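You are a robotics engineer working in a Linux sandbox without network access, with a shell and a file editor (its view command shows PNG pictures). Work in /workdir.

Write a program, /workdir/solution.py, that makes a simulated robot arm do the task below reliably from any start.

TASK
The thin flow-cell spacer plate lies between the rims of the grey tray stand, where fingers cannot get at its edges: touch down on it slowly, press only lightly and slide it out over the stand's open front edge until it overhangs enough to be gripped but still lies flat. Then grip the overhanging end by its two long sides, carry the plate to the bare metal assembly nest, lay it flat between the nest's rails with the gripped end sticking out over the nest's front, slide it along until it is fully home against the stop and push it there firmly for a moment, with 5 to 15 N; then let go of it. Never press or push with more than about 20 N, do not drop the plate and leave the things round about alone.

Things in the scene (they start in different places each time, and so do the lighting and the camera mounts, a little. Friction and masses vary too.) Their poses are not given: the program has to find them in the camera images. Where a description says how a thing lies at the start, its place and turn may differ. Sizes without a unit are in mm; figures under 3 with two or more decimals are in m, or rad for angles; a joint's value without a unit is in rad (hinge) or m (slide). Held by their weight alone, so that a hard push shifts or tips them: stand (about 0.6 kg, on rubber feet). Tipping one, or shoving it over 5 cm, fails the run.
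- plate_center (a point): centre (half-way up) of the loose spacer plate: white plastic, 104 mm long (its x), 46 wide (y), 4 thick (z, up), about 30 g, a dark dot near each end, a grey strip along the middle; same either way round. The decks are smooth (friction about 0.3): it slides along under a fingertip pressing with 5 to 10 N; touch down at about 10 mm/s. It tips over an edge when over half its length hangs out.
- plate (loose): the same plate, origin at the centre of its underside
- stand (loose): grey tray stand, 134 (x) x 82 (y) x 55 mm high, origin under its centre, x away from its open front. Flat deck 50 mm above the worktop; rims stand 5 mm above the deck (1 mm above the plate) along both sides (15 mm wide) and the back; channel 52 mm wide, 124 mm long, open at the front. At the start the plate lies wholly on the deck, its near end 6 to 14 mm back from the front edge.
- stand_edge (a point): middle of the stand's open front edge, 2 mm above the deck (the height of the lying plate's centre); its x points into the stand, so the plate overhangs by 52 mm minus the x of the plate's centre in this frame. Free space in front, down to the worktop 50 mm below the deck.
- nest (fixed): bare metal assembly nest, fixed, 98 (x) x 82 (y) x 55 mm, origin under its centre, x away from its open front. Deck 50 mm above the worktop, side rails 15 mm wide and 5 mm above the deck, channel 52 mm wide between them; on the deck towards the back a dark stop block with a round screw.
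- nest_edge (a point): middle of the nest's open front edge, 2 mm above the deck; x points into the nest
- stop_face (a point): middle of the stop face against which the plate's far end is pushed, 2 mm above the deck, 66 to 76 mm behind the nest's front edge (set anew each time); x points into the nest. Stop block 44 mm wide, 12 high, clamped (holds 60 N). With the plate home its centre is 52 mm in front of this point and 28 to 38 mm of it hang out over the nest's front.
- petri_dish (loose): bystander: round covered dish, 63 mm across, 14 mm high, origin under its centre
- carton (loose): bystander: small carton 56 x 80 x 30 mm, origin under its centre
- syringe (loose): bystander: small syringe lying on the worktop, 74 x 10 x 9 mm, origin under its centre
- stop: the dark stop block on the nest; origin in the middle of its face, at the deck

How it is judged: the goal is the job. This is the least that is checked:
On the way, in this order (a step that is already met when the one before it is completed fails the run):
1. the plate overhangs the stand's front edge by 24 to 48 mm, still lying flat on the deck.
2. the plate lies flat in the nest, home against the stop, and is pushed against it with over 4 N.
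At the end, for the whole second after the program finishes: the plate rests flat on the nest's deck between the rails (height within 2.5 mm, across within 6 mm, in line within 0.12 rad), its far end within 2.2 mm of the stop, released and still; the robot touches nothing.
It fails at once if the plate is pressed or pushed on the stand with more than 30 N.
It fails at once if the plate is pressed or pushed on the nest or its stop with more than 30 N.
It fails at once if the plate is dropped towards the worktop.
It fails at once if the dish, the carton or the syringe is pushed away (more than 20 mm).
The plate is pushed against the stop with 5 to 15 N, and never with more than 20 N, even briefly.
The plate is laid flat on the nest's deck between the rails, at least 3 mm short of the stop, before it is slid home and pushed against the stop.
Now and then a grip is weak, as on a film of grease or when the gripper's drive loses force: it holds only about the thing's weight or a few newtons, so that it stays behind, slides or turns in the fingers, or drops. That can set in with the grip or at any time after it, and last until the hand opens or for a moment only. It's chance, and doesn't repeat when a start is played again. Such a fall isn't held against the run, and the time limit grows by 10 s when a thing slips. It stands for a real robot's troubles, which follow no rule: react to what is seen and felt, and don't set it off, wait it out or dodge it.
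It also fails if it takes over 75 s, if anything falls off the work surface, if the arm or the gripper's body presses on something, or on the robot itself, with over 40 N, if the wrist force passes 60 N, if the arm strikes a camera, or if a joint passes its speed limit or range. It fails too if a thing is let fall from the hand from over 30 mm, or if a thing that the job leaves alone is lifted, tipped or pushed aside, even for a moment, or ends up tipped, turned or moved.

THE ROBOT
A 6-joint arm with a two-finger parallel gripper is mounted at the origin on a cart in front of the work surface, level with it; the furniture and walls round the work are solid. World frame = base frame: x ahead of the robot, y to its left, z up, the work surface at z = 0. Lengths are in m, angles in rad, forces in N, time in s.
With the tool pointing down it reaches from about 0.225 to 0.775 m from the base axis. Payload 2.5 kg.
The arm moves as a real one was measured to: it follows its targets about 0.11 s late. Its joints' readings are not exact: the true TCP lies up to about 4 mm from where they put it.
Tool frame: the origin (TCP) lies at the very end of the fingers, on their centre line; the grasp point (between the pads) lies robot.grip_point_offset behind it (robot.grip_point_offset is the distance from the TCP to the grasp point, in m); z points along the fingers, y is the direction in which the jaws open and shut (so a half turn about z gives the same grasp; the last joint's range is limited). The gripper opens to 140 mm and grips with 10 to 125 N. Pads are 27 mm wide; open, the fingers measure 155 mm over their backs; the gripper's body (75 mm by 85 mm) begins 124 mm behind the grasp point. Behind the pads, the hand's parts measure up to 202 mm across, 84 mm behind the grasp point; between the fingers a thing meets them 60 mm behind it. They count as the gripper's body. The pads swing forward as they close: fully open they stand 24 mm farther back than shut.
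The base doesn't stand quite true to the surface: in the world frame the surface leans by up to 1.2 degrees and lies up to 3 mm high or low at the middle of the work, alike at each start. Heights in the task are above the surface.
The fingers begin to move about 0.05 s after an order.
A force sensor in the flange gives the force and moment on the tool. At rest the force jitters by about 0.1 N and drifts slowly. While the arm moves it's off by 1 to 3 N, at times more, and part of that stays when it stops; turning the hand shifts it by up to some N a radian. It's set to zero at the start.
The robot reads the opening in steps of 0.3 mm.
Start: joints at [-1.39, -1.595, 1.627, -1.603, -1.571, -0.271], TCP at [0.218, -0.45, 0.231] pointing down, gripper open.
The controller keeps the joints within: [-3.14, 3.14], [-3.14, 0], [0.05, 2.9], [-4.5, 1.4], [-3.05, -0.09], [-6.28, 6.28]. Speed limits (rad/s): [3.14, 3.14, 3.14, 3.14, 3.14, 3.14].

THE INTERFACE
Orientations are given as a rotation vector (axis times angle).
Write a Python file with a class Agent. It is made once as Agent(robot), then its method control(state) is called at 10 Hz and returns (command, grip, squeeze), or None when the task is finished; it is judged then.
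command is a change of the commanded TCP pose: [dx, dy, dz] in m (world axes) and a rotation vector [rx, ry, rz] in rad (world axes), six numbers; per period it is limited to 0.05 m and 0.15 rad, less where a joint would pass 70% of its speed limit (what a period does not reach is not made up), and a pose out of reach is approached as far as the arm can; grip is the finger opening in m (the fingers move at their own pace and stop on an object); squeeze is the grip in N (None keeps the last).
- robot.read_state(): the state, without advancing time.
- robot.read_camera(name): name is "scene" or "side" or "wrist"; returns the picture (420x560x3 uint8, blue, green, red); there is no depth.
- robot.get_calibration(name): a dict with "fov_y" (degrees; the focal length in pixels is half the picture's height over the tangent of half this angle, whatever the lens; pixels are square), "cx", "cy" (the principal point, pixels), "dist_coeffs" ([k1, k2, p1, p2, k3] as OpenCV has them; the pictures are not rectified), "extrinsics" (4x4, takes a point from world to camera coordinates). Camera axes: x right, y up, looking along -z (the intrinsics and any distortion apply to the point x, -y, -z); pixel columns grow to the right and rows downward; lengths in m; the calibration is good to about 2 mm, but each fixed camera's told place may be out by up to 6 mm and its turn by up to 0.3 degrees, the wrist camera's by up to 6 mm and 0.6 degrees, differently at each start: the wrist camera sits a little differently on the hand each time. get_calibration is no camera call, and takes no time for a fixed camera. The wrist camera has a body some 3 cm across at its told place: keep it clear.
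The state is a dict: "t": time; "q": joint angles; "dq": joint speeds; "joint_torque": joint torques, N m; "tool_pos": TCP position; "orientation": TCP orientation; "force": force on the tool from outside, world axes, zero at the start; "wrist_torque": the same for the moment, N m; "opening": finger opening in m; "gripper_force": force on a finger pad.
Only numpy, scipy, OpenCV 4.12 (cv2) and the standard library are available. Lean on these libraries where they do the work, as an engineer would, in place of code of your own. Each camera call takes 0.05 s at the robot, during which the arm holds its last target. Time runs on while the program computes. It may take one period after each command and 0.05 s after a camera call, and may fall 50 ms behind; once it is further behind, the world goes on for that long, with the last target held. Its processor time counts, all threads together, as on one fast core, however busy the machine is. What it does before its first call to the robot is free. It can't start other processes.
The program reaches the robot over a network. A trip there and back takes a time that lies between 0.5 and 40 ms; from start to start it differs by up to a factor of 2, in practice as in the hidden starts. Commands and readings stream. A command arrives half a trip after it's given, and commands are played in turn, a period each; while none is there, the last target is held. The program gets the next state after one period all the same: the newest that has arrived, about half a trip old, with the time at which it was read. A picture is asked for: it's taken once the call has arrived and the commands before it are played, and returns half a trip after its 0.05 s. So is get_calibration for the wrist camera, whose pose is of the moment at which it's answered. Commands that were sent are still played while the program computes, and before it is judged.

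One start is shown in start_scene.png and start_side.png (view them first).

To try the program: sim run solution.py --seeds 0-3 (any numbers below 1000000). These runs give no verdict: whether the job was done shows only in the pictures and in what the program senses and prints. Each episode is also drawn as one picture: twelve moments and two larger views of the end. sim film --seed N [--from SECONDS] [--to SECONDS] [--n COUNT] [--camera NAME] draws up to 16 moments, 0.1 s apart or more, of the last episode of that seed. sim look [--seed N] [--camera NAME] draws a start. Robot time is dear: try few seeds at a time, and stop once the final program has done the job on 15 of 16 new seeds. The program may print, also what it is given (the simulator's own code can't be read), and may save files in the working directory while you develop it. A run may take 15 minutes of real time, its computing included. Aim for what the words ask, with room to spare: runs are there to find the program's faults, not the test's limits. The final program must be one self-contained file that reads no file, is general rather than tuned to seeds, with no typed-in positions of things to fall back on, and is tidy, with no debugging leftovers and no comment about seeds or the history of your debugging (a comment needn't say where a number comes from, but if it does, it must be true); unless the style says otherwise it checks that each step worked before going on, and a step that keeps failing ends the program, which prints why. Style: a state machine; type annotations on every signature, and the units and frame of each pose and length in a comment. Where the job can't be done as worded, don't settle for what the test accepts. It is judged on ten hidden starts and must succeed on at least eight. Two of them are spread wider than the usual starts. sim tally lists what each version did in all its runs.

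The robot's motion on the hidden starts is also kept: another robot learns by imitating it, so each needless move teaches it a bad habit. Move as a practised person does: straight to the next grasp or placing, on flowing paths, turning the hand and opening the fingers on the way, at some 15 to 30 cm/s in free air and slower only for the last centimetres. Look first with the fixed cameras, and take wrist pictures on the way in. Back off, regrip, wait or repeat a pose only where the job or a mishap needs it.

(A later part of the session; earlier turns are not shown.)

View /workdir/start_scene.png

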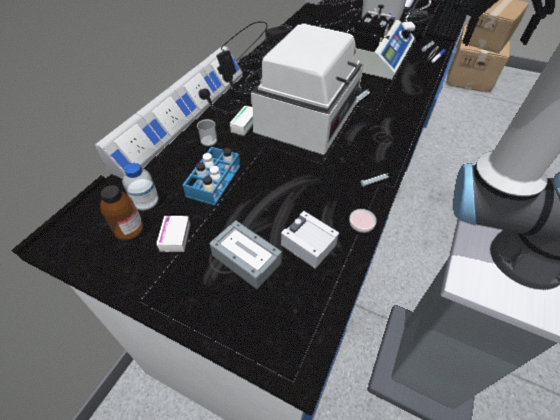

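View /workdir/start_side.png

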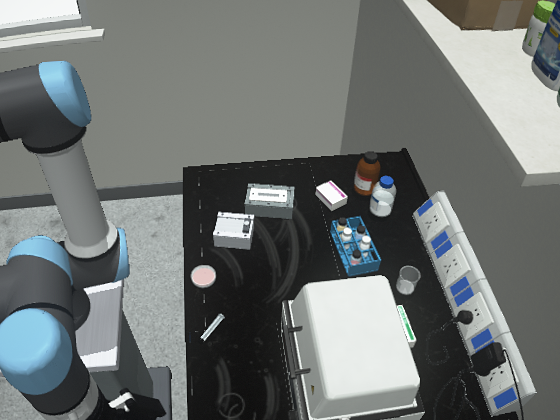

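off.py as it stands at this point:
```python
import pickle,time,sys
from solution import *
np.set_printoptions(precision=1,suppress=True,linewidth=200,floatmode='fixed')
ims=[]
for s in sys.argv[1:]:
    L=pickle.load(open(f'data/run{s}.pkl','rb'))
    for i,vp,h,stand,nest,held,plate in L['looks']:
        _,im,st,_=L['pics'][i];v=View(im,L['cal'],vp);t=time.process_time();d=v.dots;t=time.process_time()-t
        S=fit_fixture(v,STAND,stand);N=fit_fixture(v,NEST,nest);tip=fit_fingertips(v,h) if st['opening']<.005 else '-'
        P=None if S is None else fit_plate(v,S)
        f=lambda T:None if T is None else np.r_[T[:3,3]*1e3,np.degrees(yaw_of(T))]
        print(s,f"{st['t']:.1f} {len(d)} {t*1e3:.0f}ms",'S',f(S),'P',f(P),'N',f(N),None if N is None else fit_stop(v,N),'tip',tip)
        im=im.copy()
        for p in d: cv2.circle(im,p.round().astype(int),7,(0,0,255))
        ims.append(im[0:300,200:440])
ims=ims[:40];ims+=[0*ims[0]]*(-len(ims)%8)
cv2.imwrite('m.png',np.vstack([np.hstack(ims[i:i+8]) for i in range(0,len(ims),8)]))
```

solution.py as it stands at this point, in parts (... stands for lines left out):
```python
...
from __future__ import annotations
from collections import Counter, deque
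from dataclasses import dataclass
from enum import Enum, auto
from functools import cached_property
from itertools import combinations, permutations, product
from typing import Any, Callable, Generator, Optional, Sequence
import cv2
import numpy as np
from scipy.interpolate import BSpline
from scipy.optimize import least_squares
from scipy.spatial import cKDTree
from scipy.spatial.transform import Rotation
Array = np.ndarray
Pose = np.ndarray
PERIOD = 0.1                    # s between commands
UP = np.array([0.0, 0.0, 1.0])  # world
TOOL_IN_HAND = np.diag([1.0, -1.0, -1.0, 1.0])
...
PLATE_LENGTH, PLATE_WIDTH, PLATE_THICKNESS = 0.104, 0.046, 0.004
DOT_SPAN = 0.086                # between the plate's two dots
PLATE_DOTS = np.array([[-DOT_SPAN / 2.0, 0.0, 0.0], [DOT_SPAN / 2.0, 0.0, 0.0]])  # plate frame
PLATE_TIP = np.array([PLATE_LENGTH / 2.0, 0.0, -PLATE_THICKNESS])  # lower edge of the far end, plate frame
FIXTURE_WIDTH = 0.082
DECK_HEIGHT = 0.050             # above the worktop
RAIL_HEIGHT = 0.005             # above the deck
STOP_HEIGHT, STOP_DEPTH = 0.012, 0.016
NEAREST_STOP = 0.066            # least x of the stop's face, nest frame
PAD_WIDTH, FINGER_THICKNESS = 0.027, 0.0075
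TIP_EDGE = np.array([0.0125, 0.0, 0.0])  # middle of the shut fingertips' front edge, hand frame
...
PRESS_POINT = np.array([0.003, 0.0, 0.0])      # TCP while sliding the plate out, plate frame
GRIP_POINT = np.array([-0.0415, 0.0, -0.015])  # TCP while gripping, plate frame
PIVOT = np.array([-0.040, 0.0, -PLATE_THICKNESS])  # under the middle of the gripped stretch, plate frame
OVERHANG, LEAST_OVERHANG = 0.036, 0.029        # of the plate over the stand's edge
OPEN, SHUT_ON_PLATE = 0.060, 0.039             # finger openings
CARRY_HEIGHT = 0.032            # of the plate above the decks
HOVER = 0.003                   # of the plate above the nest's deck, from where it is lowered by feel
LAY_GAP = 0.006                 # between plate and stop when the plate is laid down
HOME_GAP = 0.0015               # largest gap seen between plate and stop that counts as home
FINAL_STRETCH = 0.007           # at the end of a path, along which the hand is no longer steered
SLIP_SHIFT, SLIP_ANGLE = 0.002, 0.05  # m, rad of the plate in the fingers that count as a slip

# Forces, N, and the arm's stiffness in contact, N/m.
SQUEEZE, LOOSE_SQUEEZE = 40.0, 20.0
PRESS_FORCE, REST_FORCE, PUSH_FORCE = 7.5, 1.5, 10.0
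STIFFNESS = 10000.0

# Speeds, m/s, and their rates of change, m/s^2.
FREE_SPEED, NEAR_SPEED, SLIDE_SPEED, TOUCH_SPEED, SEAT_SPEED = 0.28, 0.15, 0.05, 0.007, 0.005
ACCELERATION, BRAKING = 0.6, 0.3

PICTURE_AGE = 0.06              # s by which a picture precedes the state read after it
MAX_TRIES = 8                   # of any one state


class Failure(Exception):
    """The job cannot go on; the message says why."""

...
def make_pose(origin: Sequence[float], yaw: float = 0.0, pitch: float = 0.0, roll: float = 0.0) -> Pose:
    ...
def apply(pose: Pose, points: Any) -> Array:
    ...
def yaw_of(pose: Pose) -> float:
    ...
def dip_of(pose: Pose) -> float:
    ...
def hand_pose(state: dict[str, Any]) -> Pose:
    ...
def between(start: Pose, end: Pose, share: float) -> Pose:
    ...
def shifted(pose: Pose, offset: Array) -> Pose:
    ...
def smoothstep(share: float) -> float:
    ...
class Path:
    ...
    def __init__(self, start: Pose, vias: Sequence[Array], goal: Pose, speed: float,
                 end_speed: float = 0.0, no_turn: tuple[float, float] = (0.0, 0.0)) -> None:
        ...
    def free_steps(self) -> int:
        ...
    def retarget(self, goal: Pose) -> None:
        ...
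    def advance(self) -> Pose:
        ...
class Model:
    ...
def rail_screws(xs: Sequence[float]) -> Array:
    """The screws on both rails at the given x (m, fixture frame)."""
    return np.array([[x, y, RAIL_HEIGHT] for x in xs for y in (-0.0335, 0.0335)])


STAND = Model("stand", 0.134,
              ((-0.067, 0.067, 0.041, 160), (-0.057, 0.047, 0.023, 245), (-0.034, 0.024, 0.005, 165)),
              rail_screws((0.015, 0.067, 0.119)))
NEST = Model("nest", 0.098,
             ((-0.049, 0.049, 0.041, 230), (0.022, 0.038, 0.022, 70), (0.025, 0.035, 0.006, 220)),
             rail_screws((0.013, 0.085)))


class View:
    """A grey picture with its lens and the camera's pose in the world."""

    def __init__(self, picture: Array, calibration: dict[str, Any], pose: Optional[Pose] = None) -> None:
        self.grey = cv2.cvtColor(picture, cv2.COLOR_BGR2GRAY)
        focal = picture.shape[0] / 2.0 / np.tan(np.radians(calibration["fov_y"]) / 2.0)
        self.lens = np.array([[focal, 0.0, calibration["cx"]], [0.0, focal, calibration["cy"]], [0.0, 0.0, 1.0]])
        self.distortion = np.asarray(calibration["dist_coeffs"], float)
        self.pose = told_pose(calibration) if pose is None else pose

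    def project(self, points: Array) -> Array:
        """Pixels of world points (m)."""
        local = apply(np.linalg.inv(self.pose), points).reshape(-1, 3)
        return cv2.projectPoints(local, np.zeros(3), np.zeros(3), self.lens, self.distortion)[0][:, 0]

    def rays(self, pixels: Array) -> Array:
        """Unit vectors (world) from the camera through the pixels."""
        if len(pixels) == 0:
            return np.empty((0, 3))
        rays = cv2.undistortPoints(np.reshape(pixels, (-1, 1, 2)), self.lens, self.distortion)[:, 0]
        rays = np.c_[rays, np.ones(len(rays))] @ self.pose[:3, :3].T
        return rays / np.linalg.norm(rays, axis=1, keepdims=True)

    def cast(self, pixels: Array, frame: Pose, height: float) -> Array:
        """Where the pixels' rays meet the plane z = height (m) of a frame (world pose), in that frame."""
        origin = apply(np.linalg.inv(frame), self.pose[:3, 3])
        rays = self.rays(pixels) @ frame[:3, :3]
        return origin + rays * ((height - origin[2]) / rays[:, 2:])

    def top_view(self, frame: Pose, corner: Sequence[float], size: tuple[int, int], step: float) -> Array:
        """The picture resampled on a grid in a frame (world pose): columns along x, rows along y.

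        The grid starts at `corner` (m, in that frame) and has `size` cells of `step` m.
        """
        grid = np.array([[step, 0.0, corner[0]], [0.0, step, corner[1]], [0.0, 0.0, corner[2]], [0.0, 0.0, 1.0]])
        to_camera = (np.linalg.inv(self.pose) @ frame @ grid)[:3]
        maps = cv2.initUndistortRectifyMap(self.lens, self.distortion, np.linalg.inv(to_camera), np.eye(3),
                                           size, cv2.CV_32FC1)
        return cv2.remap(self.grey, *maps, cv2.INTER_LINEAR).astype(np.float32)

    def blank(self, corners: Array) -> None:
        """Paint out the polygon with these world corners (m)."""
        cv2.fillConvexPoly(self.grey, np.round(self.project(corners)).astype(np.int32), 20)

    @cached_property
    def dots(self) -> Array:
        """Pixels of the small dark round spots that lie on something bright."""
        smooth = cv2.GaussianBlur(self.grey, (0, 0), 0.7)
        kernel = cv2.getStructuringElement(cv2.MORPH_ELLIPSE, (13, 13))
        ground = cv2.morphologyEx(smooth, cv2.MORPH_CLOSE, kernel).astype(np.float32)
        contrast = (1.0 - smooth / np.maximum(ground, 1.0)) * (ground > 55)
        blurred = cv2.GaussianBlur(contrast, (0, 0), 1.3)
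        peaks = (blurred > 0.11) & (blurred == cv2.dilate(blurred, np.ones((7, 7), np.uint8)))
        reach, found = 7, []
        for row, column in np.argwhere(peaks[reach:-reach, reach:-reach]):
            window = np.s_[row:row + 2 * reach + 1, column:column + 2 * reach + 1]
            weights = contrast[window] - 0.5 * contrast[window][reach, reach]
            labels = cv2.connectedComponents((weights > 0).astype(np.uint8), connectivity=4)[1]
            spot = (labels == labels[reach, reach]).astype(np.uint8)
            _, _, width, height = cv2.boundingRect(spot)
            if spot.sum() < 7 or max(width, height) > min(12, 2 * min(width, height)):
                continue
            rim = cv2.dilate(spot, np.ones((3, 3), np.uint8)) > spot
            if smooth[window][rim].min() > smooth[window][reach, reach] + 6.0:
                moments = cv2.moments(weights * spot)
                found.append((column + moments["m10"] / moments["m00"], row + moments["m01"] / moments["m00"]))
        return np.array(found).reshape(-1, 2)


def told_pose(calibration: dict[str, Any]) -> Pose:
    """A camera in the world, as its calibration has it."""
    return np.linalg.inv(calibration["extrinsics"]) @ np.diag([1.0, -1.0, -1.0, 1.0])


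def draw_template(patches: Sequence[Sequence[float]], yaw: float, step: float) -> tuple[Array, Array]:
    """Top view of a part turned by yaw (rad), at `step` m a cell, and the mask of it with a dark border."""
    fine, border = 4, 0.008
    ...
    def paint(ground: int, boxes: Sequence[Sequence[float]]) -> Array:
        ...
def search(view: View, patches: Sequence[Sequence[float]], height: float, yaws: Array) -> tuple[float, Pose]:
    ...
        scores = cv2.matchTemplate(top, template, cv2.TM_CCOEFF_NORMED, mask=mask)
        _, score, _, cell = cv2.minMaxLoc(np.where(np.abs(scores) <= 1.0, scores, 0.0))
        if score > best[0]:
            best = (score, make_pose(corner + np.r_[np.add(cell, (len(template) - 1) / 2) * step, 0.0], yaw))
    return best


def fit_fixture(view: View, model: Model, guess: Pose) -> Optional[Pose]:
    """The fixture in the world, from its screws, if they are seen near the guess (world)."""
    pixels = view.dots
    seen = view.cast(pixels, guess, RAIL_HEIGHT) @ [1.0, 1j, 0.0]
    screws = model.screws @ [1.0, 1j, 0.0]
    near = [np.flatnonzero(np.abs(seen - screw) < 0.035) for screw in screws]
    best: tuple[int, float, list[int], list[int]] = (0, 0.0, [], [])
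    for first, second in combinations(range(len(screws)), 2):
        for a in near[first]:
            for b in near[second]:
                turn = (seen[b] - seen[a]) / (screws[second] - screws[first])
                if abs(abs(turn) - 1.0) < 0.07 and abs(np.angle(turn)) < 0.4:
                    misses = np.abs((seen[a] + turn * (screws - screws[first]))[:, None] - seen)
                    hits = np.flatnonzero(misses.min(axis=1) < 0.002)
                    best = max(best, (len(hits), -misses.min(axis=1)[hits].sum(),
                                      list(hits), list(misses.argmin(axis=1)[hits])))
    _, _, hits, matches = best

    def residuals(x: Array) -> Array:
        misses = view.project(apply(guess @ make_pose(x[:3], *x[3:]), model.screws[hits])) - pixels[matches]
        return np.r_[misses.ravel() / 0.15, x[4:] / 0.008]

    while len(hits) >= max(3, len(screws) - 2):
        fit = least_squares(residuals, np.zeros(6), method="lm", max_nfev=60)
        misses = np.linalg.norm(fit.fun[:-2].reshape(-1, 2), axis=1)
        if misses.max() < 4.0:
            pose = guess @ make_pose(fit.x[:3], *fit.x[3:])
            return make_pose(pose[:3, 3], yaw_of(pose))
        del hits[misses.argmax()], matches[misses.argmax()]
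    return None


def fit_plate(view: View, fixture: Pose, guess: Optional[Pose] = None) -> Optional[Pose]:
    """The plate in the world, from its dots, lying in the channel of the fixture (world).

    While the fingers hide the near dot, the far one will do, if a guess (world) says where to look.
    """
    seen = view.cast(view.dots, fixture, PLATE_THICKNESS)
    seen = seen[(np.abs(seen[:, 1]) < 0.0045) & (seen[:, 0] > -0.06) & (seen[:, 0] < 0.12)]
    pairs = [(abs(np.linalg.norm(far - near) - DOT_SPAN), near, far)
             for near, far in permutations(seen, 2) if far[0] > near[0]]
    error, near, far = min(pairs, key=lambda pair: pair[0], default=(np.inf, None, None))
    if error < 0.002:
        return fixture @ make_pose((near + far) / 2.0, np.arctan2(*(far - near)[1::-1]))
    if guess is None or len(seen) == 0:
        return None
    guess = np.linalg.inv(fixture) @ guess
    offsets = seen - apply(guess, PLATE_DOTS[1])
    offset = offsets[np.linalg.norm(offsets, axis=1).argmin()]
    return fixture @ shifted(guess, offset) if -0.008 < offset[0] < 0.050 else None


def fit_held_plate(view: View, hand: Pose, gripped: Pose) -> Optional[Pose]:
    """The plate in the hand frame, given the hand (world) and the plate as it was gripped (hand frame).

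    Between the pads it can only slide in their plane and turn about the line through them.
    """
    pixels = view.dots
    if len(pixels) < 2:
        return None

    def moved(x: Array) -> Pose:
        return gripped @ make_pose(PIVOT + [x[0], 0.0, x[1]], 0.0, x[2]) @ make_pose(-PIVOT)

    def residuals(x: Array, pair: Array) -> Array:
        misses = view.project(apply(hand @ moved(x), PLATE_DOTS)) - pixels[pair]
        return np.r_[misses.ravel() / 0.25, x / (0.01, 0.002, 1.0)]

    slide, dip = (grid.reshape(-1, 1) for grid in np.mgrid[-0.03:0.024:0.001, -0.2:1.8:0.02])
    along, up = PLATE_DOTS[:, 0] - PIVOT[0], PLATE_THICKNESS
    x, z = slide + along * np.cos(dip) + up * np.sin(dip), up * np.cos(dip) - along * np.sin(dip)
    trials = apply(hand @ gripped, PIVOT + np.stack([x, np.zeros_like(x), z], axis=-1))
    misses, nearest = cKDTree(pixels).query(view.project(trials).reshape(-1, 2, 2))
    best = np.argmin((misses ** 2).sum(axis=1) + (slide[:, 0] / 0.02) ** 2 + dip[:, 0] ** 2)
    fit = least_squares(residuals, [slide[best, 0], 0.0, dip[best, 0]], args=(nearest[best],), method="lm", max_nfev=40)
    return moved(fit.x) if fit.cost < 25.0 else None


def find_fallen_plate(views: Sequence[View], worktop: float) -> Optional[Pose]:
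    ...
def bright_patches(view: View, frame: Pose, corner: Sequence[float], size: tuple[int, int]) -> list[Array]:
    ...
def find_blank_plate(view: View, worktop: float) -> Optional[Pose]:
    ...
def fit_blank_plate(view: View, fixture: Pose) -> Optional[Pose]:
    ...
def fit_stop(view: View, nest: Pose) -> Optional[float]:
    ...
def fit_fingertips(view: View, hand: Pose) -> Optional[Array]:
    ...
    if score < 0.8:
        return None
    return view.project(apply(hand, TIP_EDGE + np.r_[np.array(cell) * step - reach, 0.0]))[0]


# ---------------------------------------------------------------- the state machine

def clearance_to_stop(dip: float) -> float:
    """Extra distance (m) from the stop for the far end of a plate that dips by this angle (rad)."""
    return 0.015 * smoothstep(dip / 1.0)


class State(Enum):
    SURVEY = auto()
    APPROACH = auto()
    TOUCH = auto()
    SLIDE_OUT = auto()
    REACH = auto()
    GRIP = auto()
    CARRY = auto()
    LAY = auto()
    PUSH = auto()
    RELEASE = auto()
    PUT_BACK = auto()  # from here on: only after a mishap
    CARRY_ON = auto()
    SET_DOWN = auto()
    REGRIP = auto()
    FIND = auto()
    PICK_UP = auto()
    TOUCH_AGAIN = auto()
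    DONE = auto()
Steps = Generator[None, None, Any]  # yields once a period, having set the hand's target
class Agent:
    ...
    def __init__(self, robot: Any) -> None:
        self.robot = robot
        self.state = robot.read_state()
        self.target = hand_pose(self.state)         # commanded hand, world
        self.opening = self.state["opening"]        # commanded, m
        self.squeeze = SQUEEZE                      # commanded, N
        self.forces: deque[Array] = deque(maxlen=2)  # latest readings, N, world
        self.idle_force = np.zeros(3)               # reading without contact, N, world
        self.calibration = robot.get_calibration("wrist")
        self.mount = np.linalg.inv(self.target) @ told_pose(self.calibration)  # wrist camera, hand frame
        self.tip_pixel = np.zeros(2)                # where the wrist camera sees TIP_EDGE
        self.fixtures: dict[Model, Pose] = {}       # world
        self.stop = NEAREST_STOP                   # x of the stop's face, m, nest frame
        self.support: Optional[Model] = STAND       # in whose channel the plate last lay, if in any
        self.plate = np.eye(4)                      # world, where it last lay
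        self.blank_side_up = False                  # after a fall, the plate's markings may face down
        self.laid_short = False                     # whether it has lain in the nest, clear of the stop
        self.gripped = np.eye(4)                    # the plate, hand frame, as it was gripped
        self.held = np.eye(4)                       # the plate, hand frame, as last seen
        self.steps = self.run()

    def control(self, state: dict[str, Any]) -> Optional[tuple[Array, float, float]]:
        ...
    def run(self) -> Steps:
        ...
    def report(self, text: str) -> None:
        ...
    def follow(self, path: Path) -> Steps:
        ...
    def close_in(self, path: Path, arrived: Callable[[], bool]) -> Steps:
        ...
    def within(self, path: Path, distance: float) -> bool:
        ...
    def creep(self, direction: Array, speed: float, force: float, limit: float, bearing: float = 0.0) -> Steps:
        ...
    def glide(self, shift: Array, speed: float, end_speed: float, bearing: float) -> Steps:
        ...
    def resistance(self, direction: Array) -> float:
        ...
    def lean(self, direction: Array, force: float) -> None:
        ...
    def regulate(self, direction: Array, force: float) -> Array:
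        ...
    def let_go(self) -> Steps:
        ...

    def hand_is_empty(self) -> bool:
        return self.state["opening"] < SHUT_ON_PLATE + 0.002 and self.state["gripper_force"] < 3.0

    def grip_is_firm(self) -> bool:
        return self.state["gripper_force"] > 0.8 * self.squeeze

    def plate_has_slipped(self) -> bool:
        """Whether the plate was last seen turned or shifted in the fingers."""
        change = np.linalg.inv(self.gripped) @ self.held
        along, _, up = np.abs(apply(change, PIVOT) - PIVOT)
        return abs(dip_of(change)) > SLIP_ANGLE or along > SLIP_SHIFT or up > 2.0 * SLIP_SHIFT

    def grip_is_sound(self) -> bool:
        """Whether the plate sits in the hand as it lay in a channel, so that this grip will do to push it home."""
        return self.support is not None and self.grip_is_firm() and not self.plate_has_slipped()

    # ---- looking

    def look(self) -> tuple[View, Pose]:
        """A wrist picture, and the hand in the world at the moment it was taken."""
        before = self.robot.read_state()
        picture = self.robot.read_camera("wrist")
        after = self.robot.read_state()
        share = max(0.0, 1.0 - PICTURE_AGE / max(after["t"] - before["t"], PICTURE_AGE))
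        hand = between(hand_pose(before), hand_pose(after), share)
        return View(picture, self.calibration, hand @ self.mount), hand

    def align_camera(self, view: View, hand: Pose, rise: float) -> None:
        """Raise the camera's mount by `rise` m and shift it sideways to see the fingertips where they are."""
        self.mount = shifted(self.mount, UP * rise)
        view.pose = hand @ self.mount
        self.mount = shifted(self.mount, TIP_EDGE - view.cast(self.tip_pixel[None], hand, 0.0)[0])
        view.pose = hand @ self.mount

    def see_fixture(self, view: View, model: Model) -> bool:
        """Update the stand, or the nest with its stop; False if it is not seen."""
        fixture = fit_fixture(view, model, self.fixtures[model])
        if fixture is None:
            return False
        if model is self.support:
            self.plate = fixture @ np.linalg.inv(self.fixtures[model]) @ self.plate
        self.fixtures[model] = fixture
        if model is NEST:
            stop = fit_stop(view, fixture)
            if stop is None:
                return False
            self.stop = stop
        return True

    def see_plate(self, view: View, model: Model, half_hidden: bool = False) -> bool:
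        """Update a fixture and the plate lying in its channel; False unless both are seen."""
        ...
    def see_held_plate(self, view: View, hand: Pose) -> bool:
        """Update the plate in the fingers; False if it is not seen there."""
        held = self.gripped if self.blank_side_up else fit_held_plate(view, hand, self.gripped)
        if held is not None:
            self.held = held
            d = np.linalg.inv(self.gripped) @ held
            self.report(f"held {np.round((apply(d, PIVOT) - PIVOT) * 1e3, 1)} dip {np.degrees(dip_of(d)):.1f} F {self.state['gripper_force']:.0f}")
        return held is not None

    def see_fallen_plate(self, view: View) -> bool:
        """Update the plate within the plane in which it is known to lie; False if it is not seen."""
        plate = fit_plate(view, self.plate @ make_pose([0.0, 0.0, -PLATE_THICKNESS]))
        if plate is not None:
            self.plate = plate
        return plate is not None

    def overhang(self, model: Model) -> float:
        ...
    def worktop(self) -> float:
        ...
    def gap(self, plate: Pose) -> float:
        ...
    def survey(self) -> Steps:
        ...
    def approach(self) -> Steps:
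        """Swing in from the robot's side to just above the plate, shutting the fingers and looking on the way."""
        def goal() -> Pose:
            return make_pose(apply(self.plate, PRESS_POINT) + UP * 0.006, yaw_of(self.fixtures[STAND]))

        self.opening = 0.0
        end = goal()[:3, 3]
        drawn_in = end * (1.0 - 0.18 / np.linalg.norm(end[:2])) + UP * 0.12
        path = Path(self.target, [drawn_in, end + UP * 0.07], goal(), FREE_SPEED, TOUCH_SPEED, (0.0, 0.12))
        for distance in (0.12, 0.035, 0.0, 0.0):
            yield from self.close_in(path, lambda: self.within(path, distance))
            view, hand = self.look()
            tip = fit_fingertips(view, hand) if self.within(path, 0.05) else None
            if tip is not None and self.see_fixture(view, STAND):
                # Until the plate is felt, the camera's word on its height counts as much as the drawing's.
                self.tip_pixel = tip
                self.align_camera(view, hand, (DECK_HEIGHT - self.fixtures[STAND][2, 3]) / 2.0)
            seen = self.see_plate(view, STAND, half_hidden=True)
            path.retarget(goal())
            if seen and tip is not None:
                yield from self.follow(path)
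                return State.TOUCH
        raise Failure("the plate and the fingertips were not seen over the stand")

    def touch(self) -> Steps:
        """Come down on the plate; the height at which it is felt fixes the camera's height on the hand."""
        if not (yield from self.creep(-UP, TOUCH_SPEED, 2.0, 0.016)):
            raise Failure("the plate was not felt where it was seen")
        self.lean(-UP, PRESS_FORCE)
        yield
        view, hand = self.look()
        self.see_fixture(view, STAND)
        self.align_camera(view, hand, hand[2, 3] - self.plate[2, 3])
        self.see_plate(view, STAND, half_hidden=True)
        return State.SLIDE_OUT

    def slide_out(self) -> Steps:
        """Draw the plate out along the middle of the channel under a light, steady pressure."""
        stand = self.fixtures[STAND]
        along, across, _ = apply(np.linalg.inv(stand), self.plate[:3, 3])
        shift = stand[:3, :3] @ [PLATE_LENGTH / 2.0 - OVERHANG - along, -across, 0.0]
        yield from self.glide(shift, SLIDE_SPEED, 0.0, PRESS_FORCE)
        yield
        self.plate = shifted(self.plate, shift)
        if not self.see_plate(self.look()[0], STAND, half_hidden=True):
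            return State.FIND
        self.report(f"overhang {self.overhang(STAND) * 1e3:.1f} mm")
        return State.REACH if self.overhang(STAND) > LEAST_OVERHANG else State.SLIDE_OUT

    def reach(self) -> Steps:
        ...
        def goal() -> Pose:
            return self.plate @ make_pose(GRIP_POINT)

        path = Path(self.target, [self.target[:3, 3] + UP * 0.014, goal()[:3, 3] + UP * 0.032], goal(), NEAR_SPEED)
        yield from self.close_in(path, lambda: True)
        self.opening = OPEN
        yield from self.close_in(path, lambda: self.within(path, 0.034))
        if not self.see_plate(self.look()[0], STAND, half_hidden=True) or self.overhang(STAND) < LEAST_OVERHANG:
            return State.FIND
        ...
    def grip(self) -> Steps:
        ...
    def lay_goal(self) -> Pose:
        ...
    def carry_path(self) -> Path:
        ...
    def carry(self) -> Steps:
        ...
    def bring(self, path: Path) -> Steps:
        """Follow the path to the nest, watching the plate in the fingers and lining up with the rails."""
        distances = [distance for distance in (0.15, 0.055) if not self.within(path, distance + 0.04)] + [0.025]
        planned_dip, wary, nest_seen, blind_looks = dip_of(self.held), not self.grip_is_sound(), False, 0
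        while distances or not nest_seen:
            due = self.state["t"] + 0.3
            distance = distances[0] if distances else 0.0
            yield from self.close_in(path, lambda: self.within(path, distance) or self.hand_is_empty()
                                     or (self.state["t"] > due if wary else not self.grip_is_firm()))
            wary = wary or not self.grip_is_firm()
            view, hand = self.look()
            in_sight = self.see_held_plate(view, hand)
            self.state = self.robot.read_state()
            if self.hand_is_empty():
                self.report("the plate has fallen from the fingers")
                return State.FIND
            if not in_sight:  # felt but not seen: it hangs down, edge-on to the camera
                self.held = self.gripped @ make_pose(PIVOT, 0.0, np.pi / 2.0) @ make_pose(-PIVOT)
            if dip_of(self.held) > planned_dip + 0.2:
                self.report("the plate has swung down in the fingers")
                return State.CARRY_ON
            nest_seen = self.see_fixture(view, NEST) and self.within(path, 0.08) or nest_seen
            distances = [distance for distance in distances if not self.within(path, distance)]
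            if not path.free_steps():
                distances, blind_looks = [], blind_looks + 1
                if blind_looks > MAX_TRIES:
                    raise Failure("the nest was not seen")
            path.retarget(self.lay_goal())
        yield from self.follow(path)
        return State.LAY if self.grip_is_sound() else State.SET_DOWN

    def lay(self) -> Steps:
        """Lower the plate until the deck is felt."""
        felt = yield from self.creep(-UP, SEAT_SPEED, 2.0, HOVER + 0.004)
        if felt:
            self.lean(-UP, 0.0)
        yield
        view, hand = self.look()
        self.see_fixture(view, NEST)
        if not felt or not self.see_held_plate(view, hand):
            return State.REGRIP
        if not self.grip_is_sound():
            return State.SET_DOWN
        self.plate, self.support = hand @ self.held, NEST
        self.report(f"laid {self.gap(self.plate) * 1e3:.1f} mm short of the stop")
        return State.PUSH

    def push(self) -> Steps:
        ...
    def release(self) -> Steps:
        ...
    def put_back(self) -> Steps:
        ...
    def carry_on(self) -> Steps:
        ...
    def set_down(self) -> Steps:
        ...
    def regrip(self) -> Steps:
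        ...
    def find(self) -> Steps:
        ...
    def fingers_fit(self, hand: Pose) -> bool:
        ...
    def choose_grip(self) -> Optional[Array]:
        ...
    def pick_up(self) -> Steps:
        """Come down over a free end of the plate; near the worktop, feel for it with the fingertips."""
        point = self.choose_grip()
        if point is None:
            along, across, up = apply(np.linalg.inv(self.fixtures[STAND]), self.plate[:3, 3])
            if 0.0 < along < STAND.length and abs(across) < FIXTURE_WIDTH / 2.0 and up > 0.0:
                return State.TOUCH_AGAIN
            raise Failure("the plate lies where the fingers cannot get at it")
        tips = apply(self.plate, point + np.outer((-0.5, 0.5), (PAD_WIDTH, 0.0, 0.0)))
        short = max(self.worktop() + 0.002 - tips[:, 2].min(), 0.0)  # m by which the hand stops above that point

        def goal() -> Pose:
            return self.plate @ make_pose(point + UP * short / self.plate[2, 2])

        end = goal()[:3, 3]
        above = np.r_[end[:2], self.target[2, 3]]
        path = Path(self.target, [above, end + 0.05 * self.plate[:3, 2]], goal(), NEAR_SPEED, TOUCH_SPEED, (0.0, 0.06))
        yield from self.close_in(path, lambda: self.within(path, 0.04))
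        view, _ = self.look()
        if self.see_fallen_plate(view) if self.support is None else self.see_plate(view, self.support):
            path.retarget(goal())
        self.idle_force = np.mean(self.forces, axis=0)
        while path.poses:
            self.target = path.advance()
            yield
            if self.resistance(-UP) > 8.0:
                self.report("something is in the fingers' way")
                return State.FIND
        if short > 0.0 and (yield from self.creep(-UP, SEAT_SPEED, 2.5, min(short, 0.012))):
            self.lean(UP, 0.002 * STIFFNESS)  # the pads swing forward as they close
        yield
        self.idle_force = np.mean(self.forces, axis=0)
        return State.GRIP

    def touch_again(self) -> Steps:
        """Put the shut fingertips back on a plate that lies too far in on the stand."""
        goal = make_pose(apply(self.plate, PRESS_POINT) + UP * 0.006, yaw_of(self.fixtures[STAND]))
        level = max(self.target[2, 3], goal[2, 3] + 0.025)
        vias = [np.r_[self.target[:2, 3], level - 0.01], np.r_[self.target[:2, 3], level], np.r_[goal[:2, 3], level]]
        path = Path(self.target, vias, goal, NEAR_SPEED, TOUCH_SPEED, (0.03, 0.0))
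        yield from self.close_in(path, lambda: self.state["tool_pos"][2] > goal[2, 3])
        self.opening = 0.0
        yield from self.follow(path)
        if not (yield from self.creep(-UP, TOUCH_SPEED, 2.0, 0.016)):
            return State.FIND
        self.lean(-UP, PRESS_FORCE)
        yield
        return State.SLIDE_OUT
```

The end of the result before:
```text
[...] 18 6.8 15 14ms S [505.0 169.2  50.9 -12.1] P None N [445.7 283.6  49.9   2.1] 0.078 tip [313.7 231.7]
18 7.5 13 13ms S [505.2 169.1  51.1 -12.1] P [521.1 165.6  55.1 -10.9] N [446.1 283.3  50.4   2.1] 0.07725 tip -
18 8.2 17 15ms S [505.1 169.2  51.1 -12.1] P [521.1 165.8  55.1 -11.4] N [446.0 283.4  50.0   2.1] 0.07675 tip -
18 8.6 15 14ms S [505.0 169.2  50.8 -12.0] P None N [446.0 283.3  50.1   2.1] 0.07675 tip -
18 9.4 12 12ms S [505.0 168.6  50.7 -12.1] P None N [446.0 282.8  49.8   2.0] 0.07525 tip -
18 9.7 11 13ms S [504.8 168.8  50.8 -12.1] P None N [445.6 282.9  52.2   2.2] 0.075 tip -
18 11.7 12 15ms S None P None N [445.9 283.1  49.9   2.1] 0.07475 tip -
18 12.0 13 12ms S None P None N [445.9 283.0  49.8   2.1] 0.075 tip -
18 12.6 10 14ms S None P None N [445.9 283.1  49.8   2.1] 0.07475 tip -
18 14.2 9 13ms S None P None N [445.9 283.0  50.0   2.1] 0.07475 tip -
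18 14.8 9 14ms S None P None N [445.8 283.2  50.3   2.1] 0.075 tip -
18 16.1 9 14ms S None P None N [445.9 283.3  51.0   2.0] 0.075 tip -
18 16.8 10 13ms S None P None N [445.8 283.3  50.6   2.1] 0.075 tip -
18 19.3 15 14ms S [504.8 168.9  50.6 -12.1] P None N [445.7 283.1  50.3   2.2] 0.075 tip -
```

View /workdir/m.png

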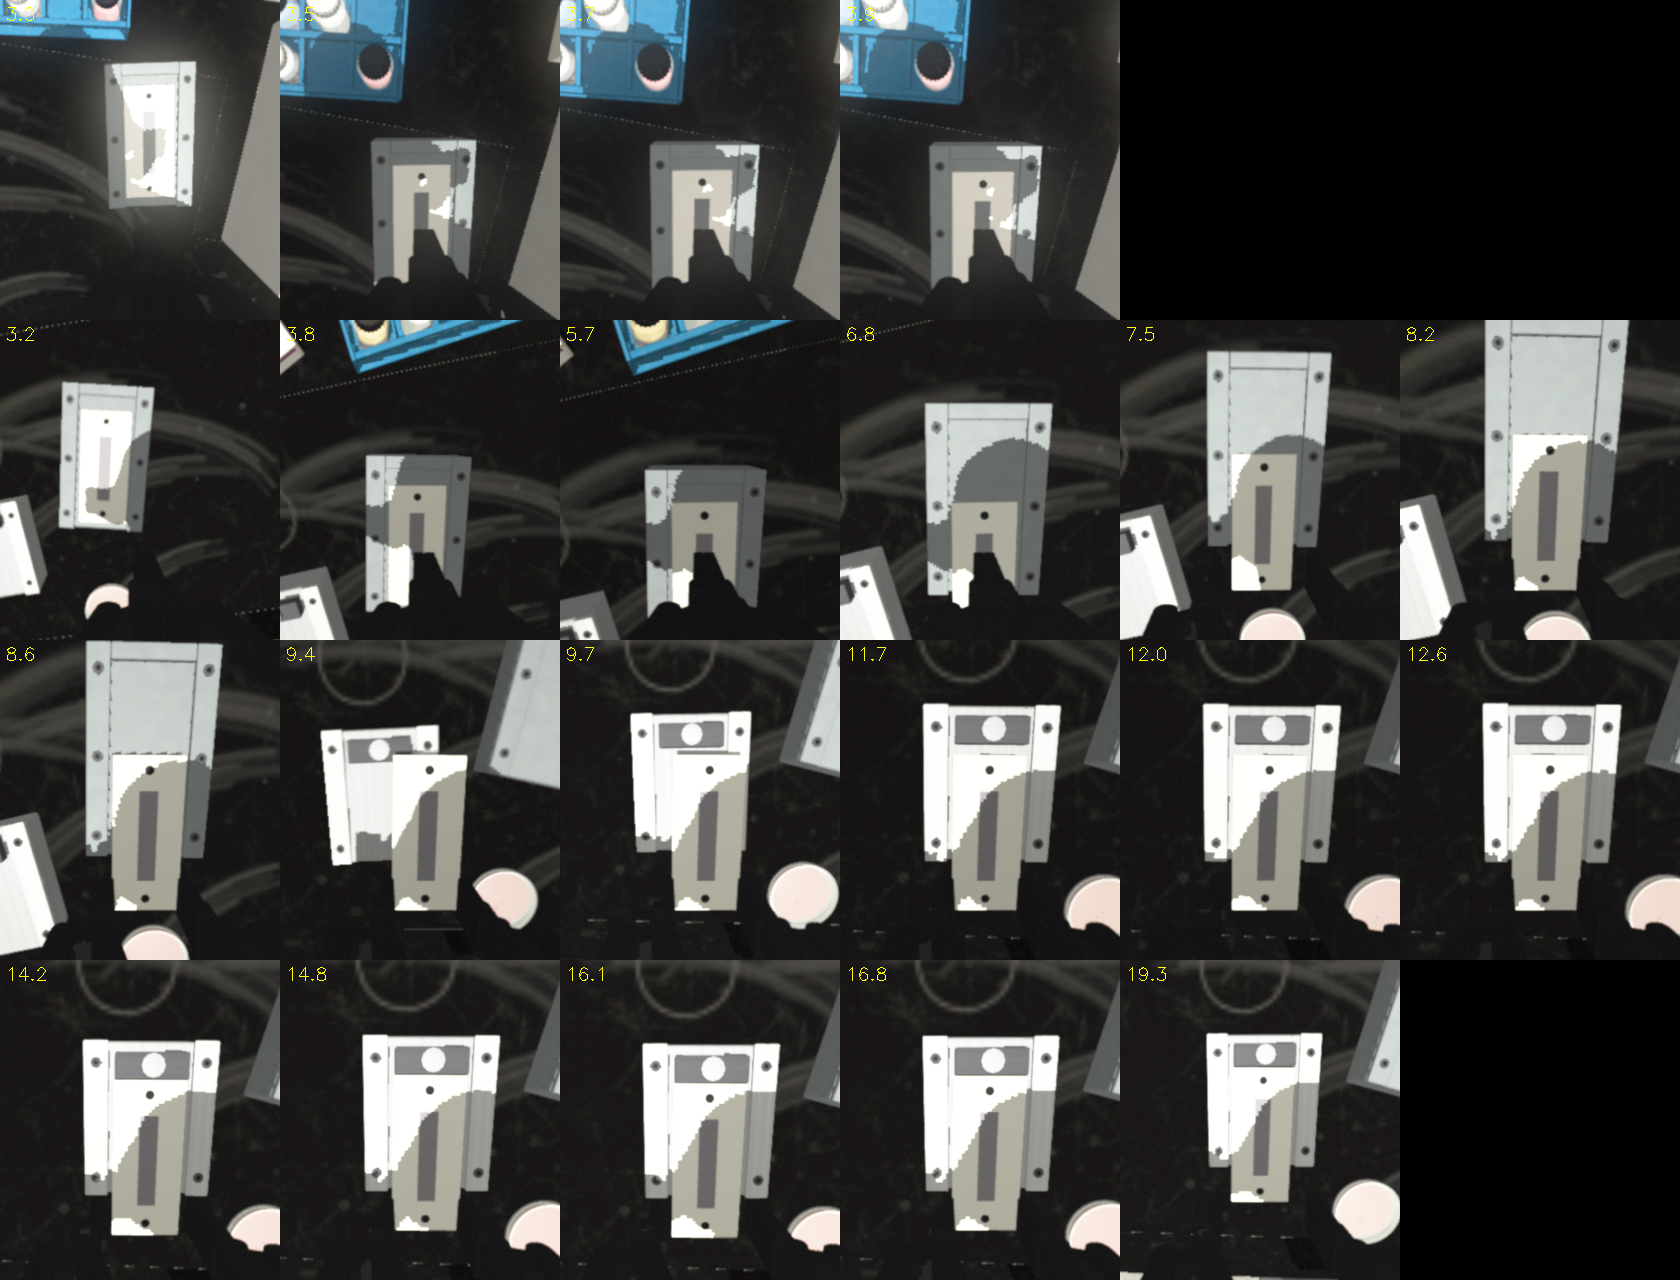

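```bash
cd /workdir; cp solution.py v3.py; python3 - <<'E'
s=open('solution.py').read()
def rep(a,b,new):
    global s
    i=s.index(a);j=s.index(b,i) if b else len(s);s=s[:i]+new+s[j:]
def sub(a,b):
    global s
    assert a in s,a
    s=s.replace(a,b)
sub('''pose: Optional[Pose] = None) -> None:
''','''pose: Optional[Pose] = None,
                 velocity: Array = np.zeros(3)) -> None:
        self.velocity = velocity  # of the camera, m/s, world
''')
sub('''    @cached_property
    def dots(self) -> Array:
        """Pixels of the small dark round spots that lie on something bright."""
''','''    @property
    def dots(self) -> Array:
        """Pixels of the spots."""
        return self.spots[:, :2]

    @cached_property
    def spots(self) -> Array:
        """Small dark round spots on something bright: column, row and the doubt in them, in pixels.

        The doubt grows where the edge of a shadow crosses a spot.
        """
''')
rep('                found.append((column','\n\ndef told_pose','''                under = ground[window][rim]
                found.append((column + moments["m10"] / moments["m00"], row + moments["m01"] / moments["m00"],
                              0.12 + 2.5 * (1.0 - under.min() / under.max())))
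        return np.array(found).reshape(-1, 3)
''')
rep('def fit_fixture(','    pixels = view.dots','''def fit_fixture(view: View, model: Model, guess: Pose, doubt: Array) -> Optional[tuple[Pose, Array]]:
    """Improve a guess at the fixture (world) with the screws seen near it; None if too few are.

    `doubt` is the guess's standard deviation in x, y, z (m, fixture frame) and yaw (rad); the new one
    is returned with the pose. The fit also allows for a slight tilt and for the picture's timing.
    """
''')
rep('    _, _, hits, matches = best','def fit_plate(','''    count, _, hits, matches = best
    if count < 3:
        return None
    spots, priors = view.spots[matches], np.r_[doubt, 0.008, 0.008, 0.006]

    def residuals(x: Array) -> Array:
        x = x * priors
        points = apply(guess @ make_pose(x[:3], *x[3:6]), model.screws[hits]) + x[6] * view.velocity
        return np.r_[((view.project(points) - spots[:, :2]) / spots[:, 2:]).ravel(), x / priors]

    start = least_squares(residuals, np.zeros(7), method="lm", max_nfev=50).x
    fit = least_squares(residuals, start, loss="soft_l1", f_scale=1.5, ftol=1e-3, max_nfev=10)
    if np.sum(np.linalg.norm(fit.fun[:-7].reshape(-1, 2), axis=1) < 4.0) < 3:
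        return None
    x = fit.x * priors
    pose = guess @ make_pose(x[:3], *x[3:6])
    return make_pose(pose[:3, 3], yaw_of(pose)), (np.sqrt(np.diag(np.linalg.inv(fit.jac.T @ fit.jac))) * priors)[:4]


''')
sub("        self.stop = NEAREST_STOP ","        self.doubts = {model: FIRST_DOUBT for model in (STAND, NEST)}\n        self.stop = NEAREST_STOP ")
sub("PICTURE_AGE = ","""# Doubt in a fixture's x, y, z (m) and yaw (rad): after the survey, and added from picture to picture.
FIRST_DOUBT = np.array([0.02, 0.02, 0.008, 0.2])
ADDED_DOUBT = np.array([0.0005, 0.0005, 0.0005, 0.003])

PICTURE_AGE = """)
sub("        return View(picture, self.calibration, hand @ self.mount), hand","""        velocity = (after["tool_pos"] - before["tool_pos"]) / max(after["t"] - before["t"], PICTURE_AGE)
        return View(picture, self.calibration, hand @ self.mount, velocity), hand""")
rep('    def align_camera','        if model is self.support','''    def align_camera(self, view: View, hand: Pose, rise: float) -> None:
        """Raise the camera's mount by `rise` m and shift it sideways to see the fingertips where they are.

        The stand and the plate, as seen with that camera, move with it. `hand` is in the world.
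        """
        seen_from = view.pose[:3, 3]
        view.pose = hand @ shifted(self.mount, UP * rise)
        self.mount = shifted(self.mount, UP * rise + TIP_EDGE - view.cast(self.tip_pixel[None], hand, 0.0)[0])
        view.pose = hand @ self.mount
        self.fixtures[STAND] = shifted(self.fixtures[STAND], view.pose[:3, 3] - seen_from)
        self.plate = shifted(self.plate, view.pose[:3, 3] - seen_from)

    def see_fixture(self, view: View, model: Model) -> bool:
        """Update the stand, or the nest with its stop; False if it is not seen."""
        fit = fit_fixture(view, model, self.fixtures[model], np.hypot(self.doubts[model], ADDED_DOUBT))
        if fit is None:
            return False
        fixture, self.doubts[model] = fit
''')
rep('            tip = fit_fingertips(view, hand) if','            path.retarget(goal())','''            seen = self.see_plate(view, STAND, half_hidden=True) or seen
            tip = fit_fingertips(view, hand) if seen and self.within(path, 0.05) else None
            if tip is not None:
                # Until the plate is felt, its height as seen counts as much as its height as given.
                self.tip_pixel = tip
                self.align_camera(view, hand, (DECK_HEIGHT - self.fixtures[STAND][2, 3]) / 2.0)
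''')
sub("            if seen and tip is not None:","            if tip is not None:")
sub("        for distance in (0.12, 0.035, 0.0, 0.0):","        seen = False\n        for distance in (0.12, 0.035, 0.0, 0.0):")
rep('        self.lean(-UP, PRESS_FORCE)\n        yield\n        view, hand','        return State.SLIDE_OUT','''        self.lean(-UP, 0.4 * PRESS_FORCE)
        yield
        view, hand = self.look()
        self.see_plate(view, STAND, half_hidden=True)
        self.align_camera(view, hand, hand[2, 3] - self.plate[2, 3])
''')
sub("        self.lean(-UP, PRESS_FORCE)\n        yield\n        return State.SLIDE_OUT","        self.lean(-UP, 0.4 * PRESS_FORCE)\n        yield\n        return State.SLIDE_OUT")
sub("        yield from self.glide(shift, SLIDE_SPEED","        self.lean(-UP, PRESS_FORCE)\n        yield from self.glide(shift, SLIDE_SPEED")
sub("0.28, 0.15, 0.05, 0.007, 0.005","0.28, 0.15, 0.05, 0.0065, 0.005")
sub("self.worktop() + 0.002 -","self.worktop() + 0.001 -")
sub("self.creep(-UP, SEAT_SPEED, 2.5, min(short, 0.012))","self.creep(-UP, SEAT_SPEED / 2.0, 2.5, min(short, 0.010))")
rep('    def plate_has_slipped','    def grip_is_sound','''    def plate_has_slipped(self) -> bool:
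        return self.held is not self.gripped

''')
rep('        if held is not None:\n            self.held = held','    def see_fallen_plate','''        if held is None:
            return False
        change = np.linalg.inv(self.gripped) @ held
        along, _, up = np.abs(apply(change, PIVOT) - PIVOT)
        if abs(dip_of(change)) > SLIP_ANGLE or along > SLIP_SHIFT or up > 2.0 * SLIP_SHIFT:
            if not self.plate_has_slipped():
                self.report(f"the plate has slipped in the fingers and dips by {dip_of(change):.2f} rad")
            self.held = held
        return True

''')
sub("0.002, 0.05  # m, rad","0.002, 0.085  # m, rad")
sub("self.gripped @ make_pose(PIVOT, 0.0, np.pi / 2.0) @ make_pose(-PIVOT)","dipped(self.gripped, np.pi / 2.0)")
sub("def clearance_to_stop(",'''def dipped(plate: Pose, dip: float) -> Pose:
    """The plate, in the same parent frame, after its far end has swung down by `dip` rad between the pads."""
    return plate @ make_pose(PIVOT, 0.0, dip) @ make_pose(-PIVOT)


def clearance_to_stop(''')
sub('''        if not self.grip_is_sound():
            return State.SET_DOWN
''','''        height = apply(hand @ self.gripped, PIVOT)[2] - self.fixtures[NEST][2, 3]  # of the gripped end, m
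        if height > FLAT_HEIGHT and not self.plate_has_slipped():
            self.report("the plate's far end has touched down early")
            self.held = dipped(self.gripped, height / (PLATE_TIP[0] - PIVOT[0]))
        if not self.grip_is_sound():
            return State.SET_DOWN
''')
sub('self.report(f"laid {self.gap(self.plate) * 1e3:.1f} mm short of the stop")','self.report(f"laid {self.gap(self.plate) * 1e3:.1f} mm short of the stop, {height * 1e3:.1f} mm above the deck as seen")')
sub("HOME_GAP = ","FLAT_HEIGHT = 0.002             # largest height of the gripped end above the deck that counts as flat\nHOME_GAP = ")
open('solution.py','w').write(s)
E
cat > off.py <<'E'
import pickle,time,sys
from solution import *
np.set_printoptions(precision=1,suppress=True,linewidth=200,floatmode='fixed')
for s in sys.argv[1:]:
    L=pickle.load(open(f'data/run{s}.pkl','rb'));G={};D={STAND:FIRST_DOUBT,NEST:FIRST_DOUBT}
    for i,vp,h,stand,nest,held,plate in L['looks']:
        _,im,st,_=L['pics'][i];v=View(im,L['cal'],h@L['mount'],np.array([.03,.03,.05])*min(1,np.abs(st['dq']).max()*5));v.dots
        m=STAND if st['t']<9 else NEST;G.setdefault(m,stand if m is STAND else nest)
        t=time.process_time();r=fit_fixture(v,m,G[m],np.hypot(D[m],ADDED_DOUBT));t=time.process_time()-t
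        if r: G[m],D[m]=r
        print(s,f"{st['t']:.1f} {t*1e3:.0f}ms",m.name,r is not None,np.r_[G[m][:3,3]*1e3,np.degrees(yaw_of(G[m]))],D[m]*1e3,np.sort(v.spots[:,2])[:10])
E
python3 off.py 14 18
```

```text
14 3.0 9ms stand True [568.3 -23.7  52.4  10.5] [0.2 0.2 0.7 1.6] [0.1 0.1 0.1 0.1 0.2 0.2 0.2 0.2 0.2 0.3]
14 3.5 6ms stand True [568.6 -24.2  52.6  10.5] [0.2 0.3 0.6 2.1] [0.1 0.2 0.2 0.2 0.2 0.2 0.3 0.4 0.5 0.5]
14 3.7 5ms stand True [568.7 -24.3  52.9  10.4] [0.2 0.2 0.6 1.8] [0.1 0.1 0.1 0.2 0.3 0.3 0.4 0.4 0.4 0.7]
14 3.9 5ms stand True [568.9 -24.3  53.1  10.5] [0.1 0.2 0.5 1.5] [0.1 0.1 0.1 0.1 0.3 0.3 0.3 0.4 0.6 0.8]
18 3.2 6ms stand True [504.3 169.1  51.1 -12.1] [0.2 0.2 0.6 1.0] [0.1 0.1 0.1 0.1 0.1 0.1 0.1 0.1 0.1 0.1]
18 3.8 6ms stand True [504.8 169.2  51.1 -12.0] [0.1 0.2 0.4 1.1] [0.1 0.1 0.1 0.1 0.1 0.1 0.1 0.1 0.1 0.2]
18 5.7 7ms stand True [505.0 169.3  51.0 -12.0] [0.1 0.2 0.4 1.3] [0.1 0.1 0.1 0.1 0.1 0.1 0.1 0.2 0.2 0.2]
18 6.8 6ms stand True [505.0 169.2  50.9 -12.1] [0.0 0.1 0.2 0.8] [0.1 0.1 0.1 0.1 0.1 0.1 0.1 0.1 0.1 0.1]
18 7.5 7ms stand True [505.1 169.1  51.0 -12.1] [0.1 0.2 0.3 0.7] [0.1 0.1 0.1 0.1 0.1 0.1 0.1 0.1 0.1 0.1]
18 8.2 7ms stand True [505.1 169.2  51.0 -12.1] [0.0 0.1 0.2 0.7] [0.1 0.1 0.1 0.1 0.1 0.1 0.1 0.1 0.1 0.1]
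18 8.6 6ms stand True [505.1 169.2  50.9 -12.1] [0.1 0.2 0.3 0.7] [0.1 0.1 0.1 0.1 0.1 0.1 0.1 0.1 0.1 0.1]
18 9.4 7ms nest True [446.0 282.8  49.8   2.0] [0.2 0.2 0.5 1.1] [0.1 0.1 0.1 0.1 0.1 0.1 0.1 0.1 0.1 0.2]
18 9.7 7ms nest True [445.8 282.9  50.0   2.1] [0.1 0.2 0.5 1.5] [0.1 0.1 0.1 0.1 0.1 0.1 0.1 0.1 0.2 0.2]
18 11.7 6ms nest True [445.9 283.1  49.9   2.1] [0.0 0.1 0.2 0.8] [0.1 0.1 0.1 0.1 0.1 0.1 0.1 0.1 0.2 0.3]
18 12.0 6ms nest True [445.9 283.1  49.8   2.1] [0.0 0.1 0.2 0.9] [0.1 0.1 0.1 0.1 0.1 0.1 0.1 0.2 0.2 0.3]
18 12.6 6ms nest True [445.9 283.1  49.8   2.1] [0.0 0.1 0.2 0.8] [0.1 0.1 0.1 0.1 0.1 0.1 0.1 0.1 0.2 0.3]
18 14.2 6ms nest True [445.9 283.0  50.0   2.1] [0.0 0.1 0.3 0.9] [0.1 0.1 0.1 0.1 0.1 0.1 0.3 0.4 1.1]
18 14.8 6ms nest True [445.9 283.1  49.9   2.1] [0.0 0.1 0.3 1.0] [0.1 0.1 0.1 0.1 0.1 0.1 0.1 0.2 1.1]
18 16.1 8ms nest True [445.9 283.2  50.5   2.1] [0.0 0.1 0.3 0.9] [0.1 0.1 0.1 0.1 0.1 0.2 0.2 0.2 0.8]
18 16.8 6ms nest True [445.9 283.1  50.1   2.1] [0.0 0.1 0.3 1.0] [0.1 0.1 0.1 0.1 0.1 0.1 0.1 0.2 0.2 1.1]
18 19.3 6ms nest True [445.7 283.1  49.9   2.1] [0.1 0.1 0.3 1.1] [0.1 0.1 0.1 0.1 0.1 0.1 0.1 0.1 0.1 0.2]
```

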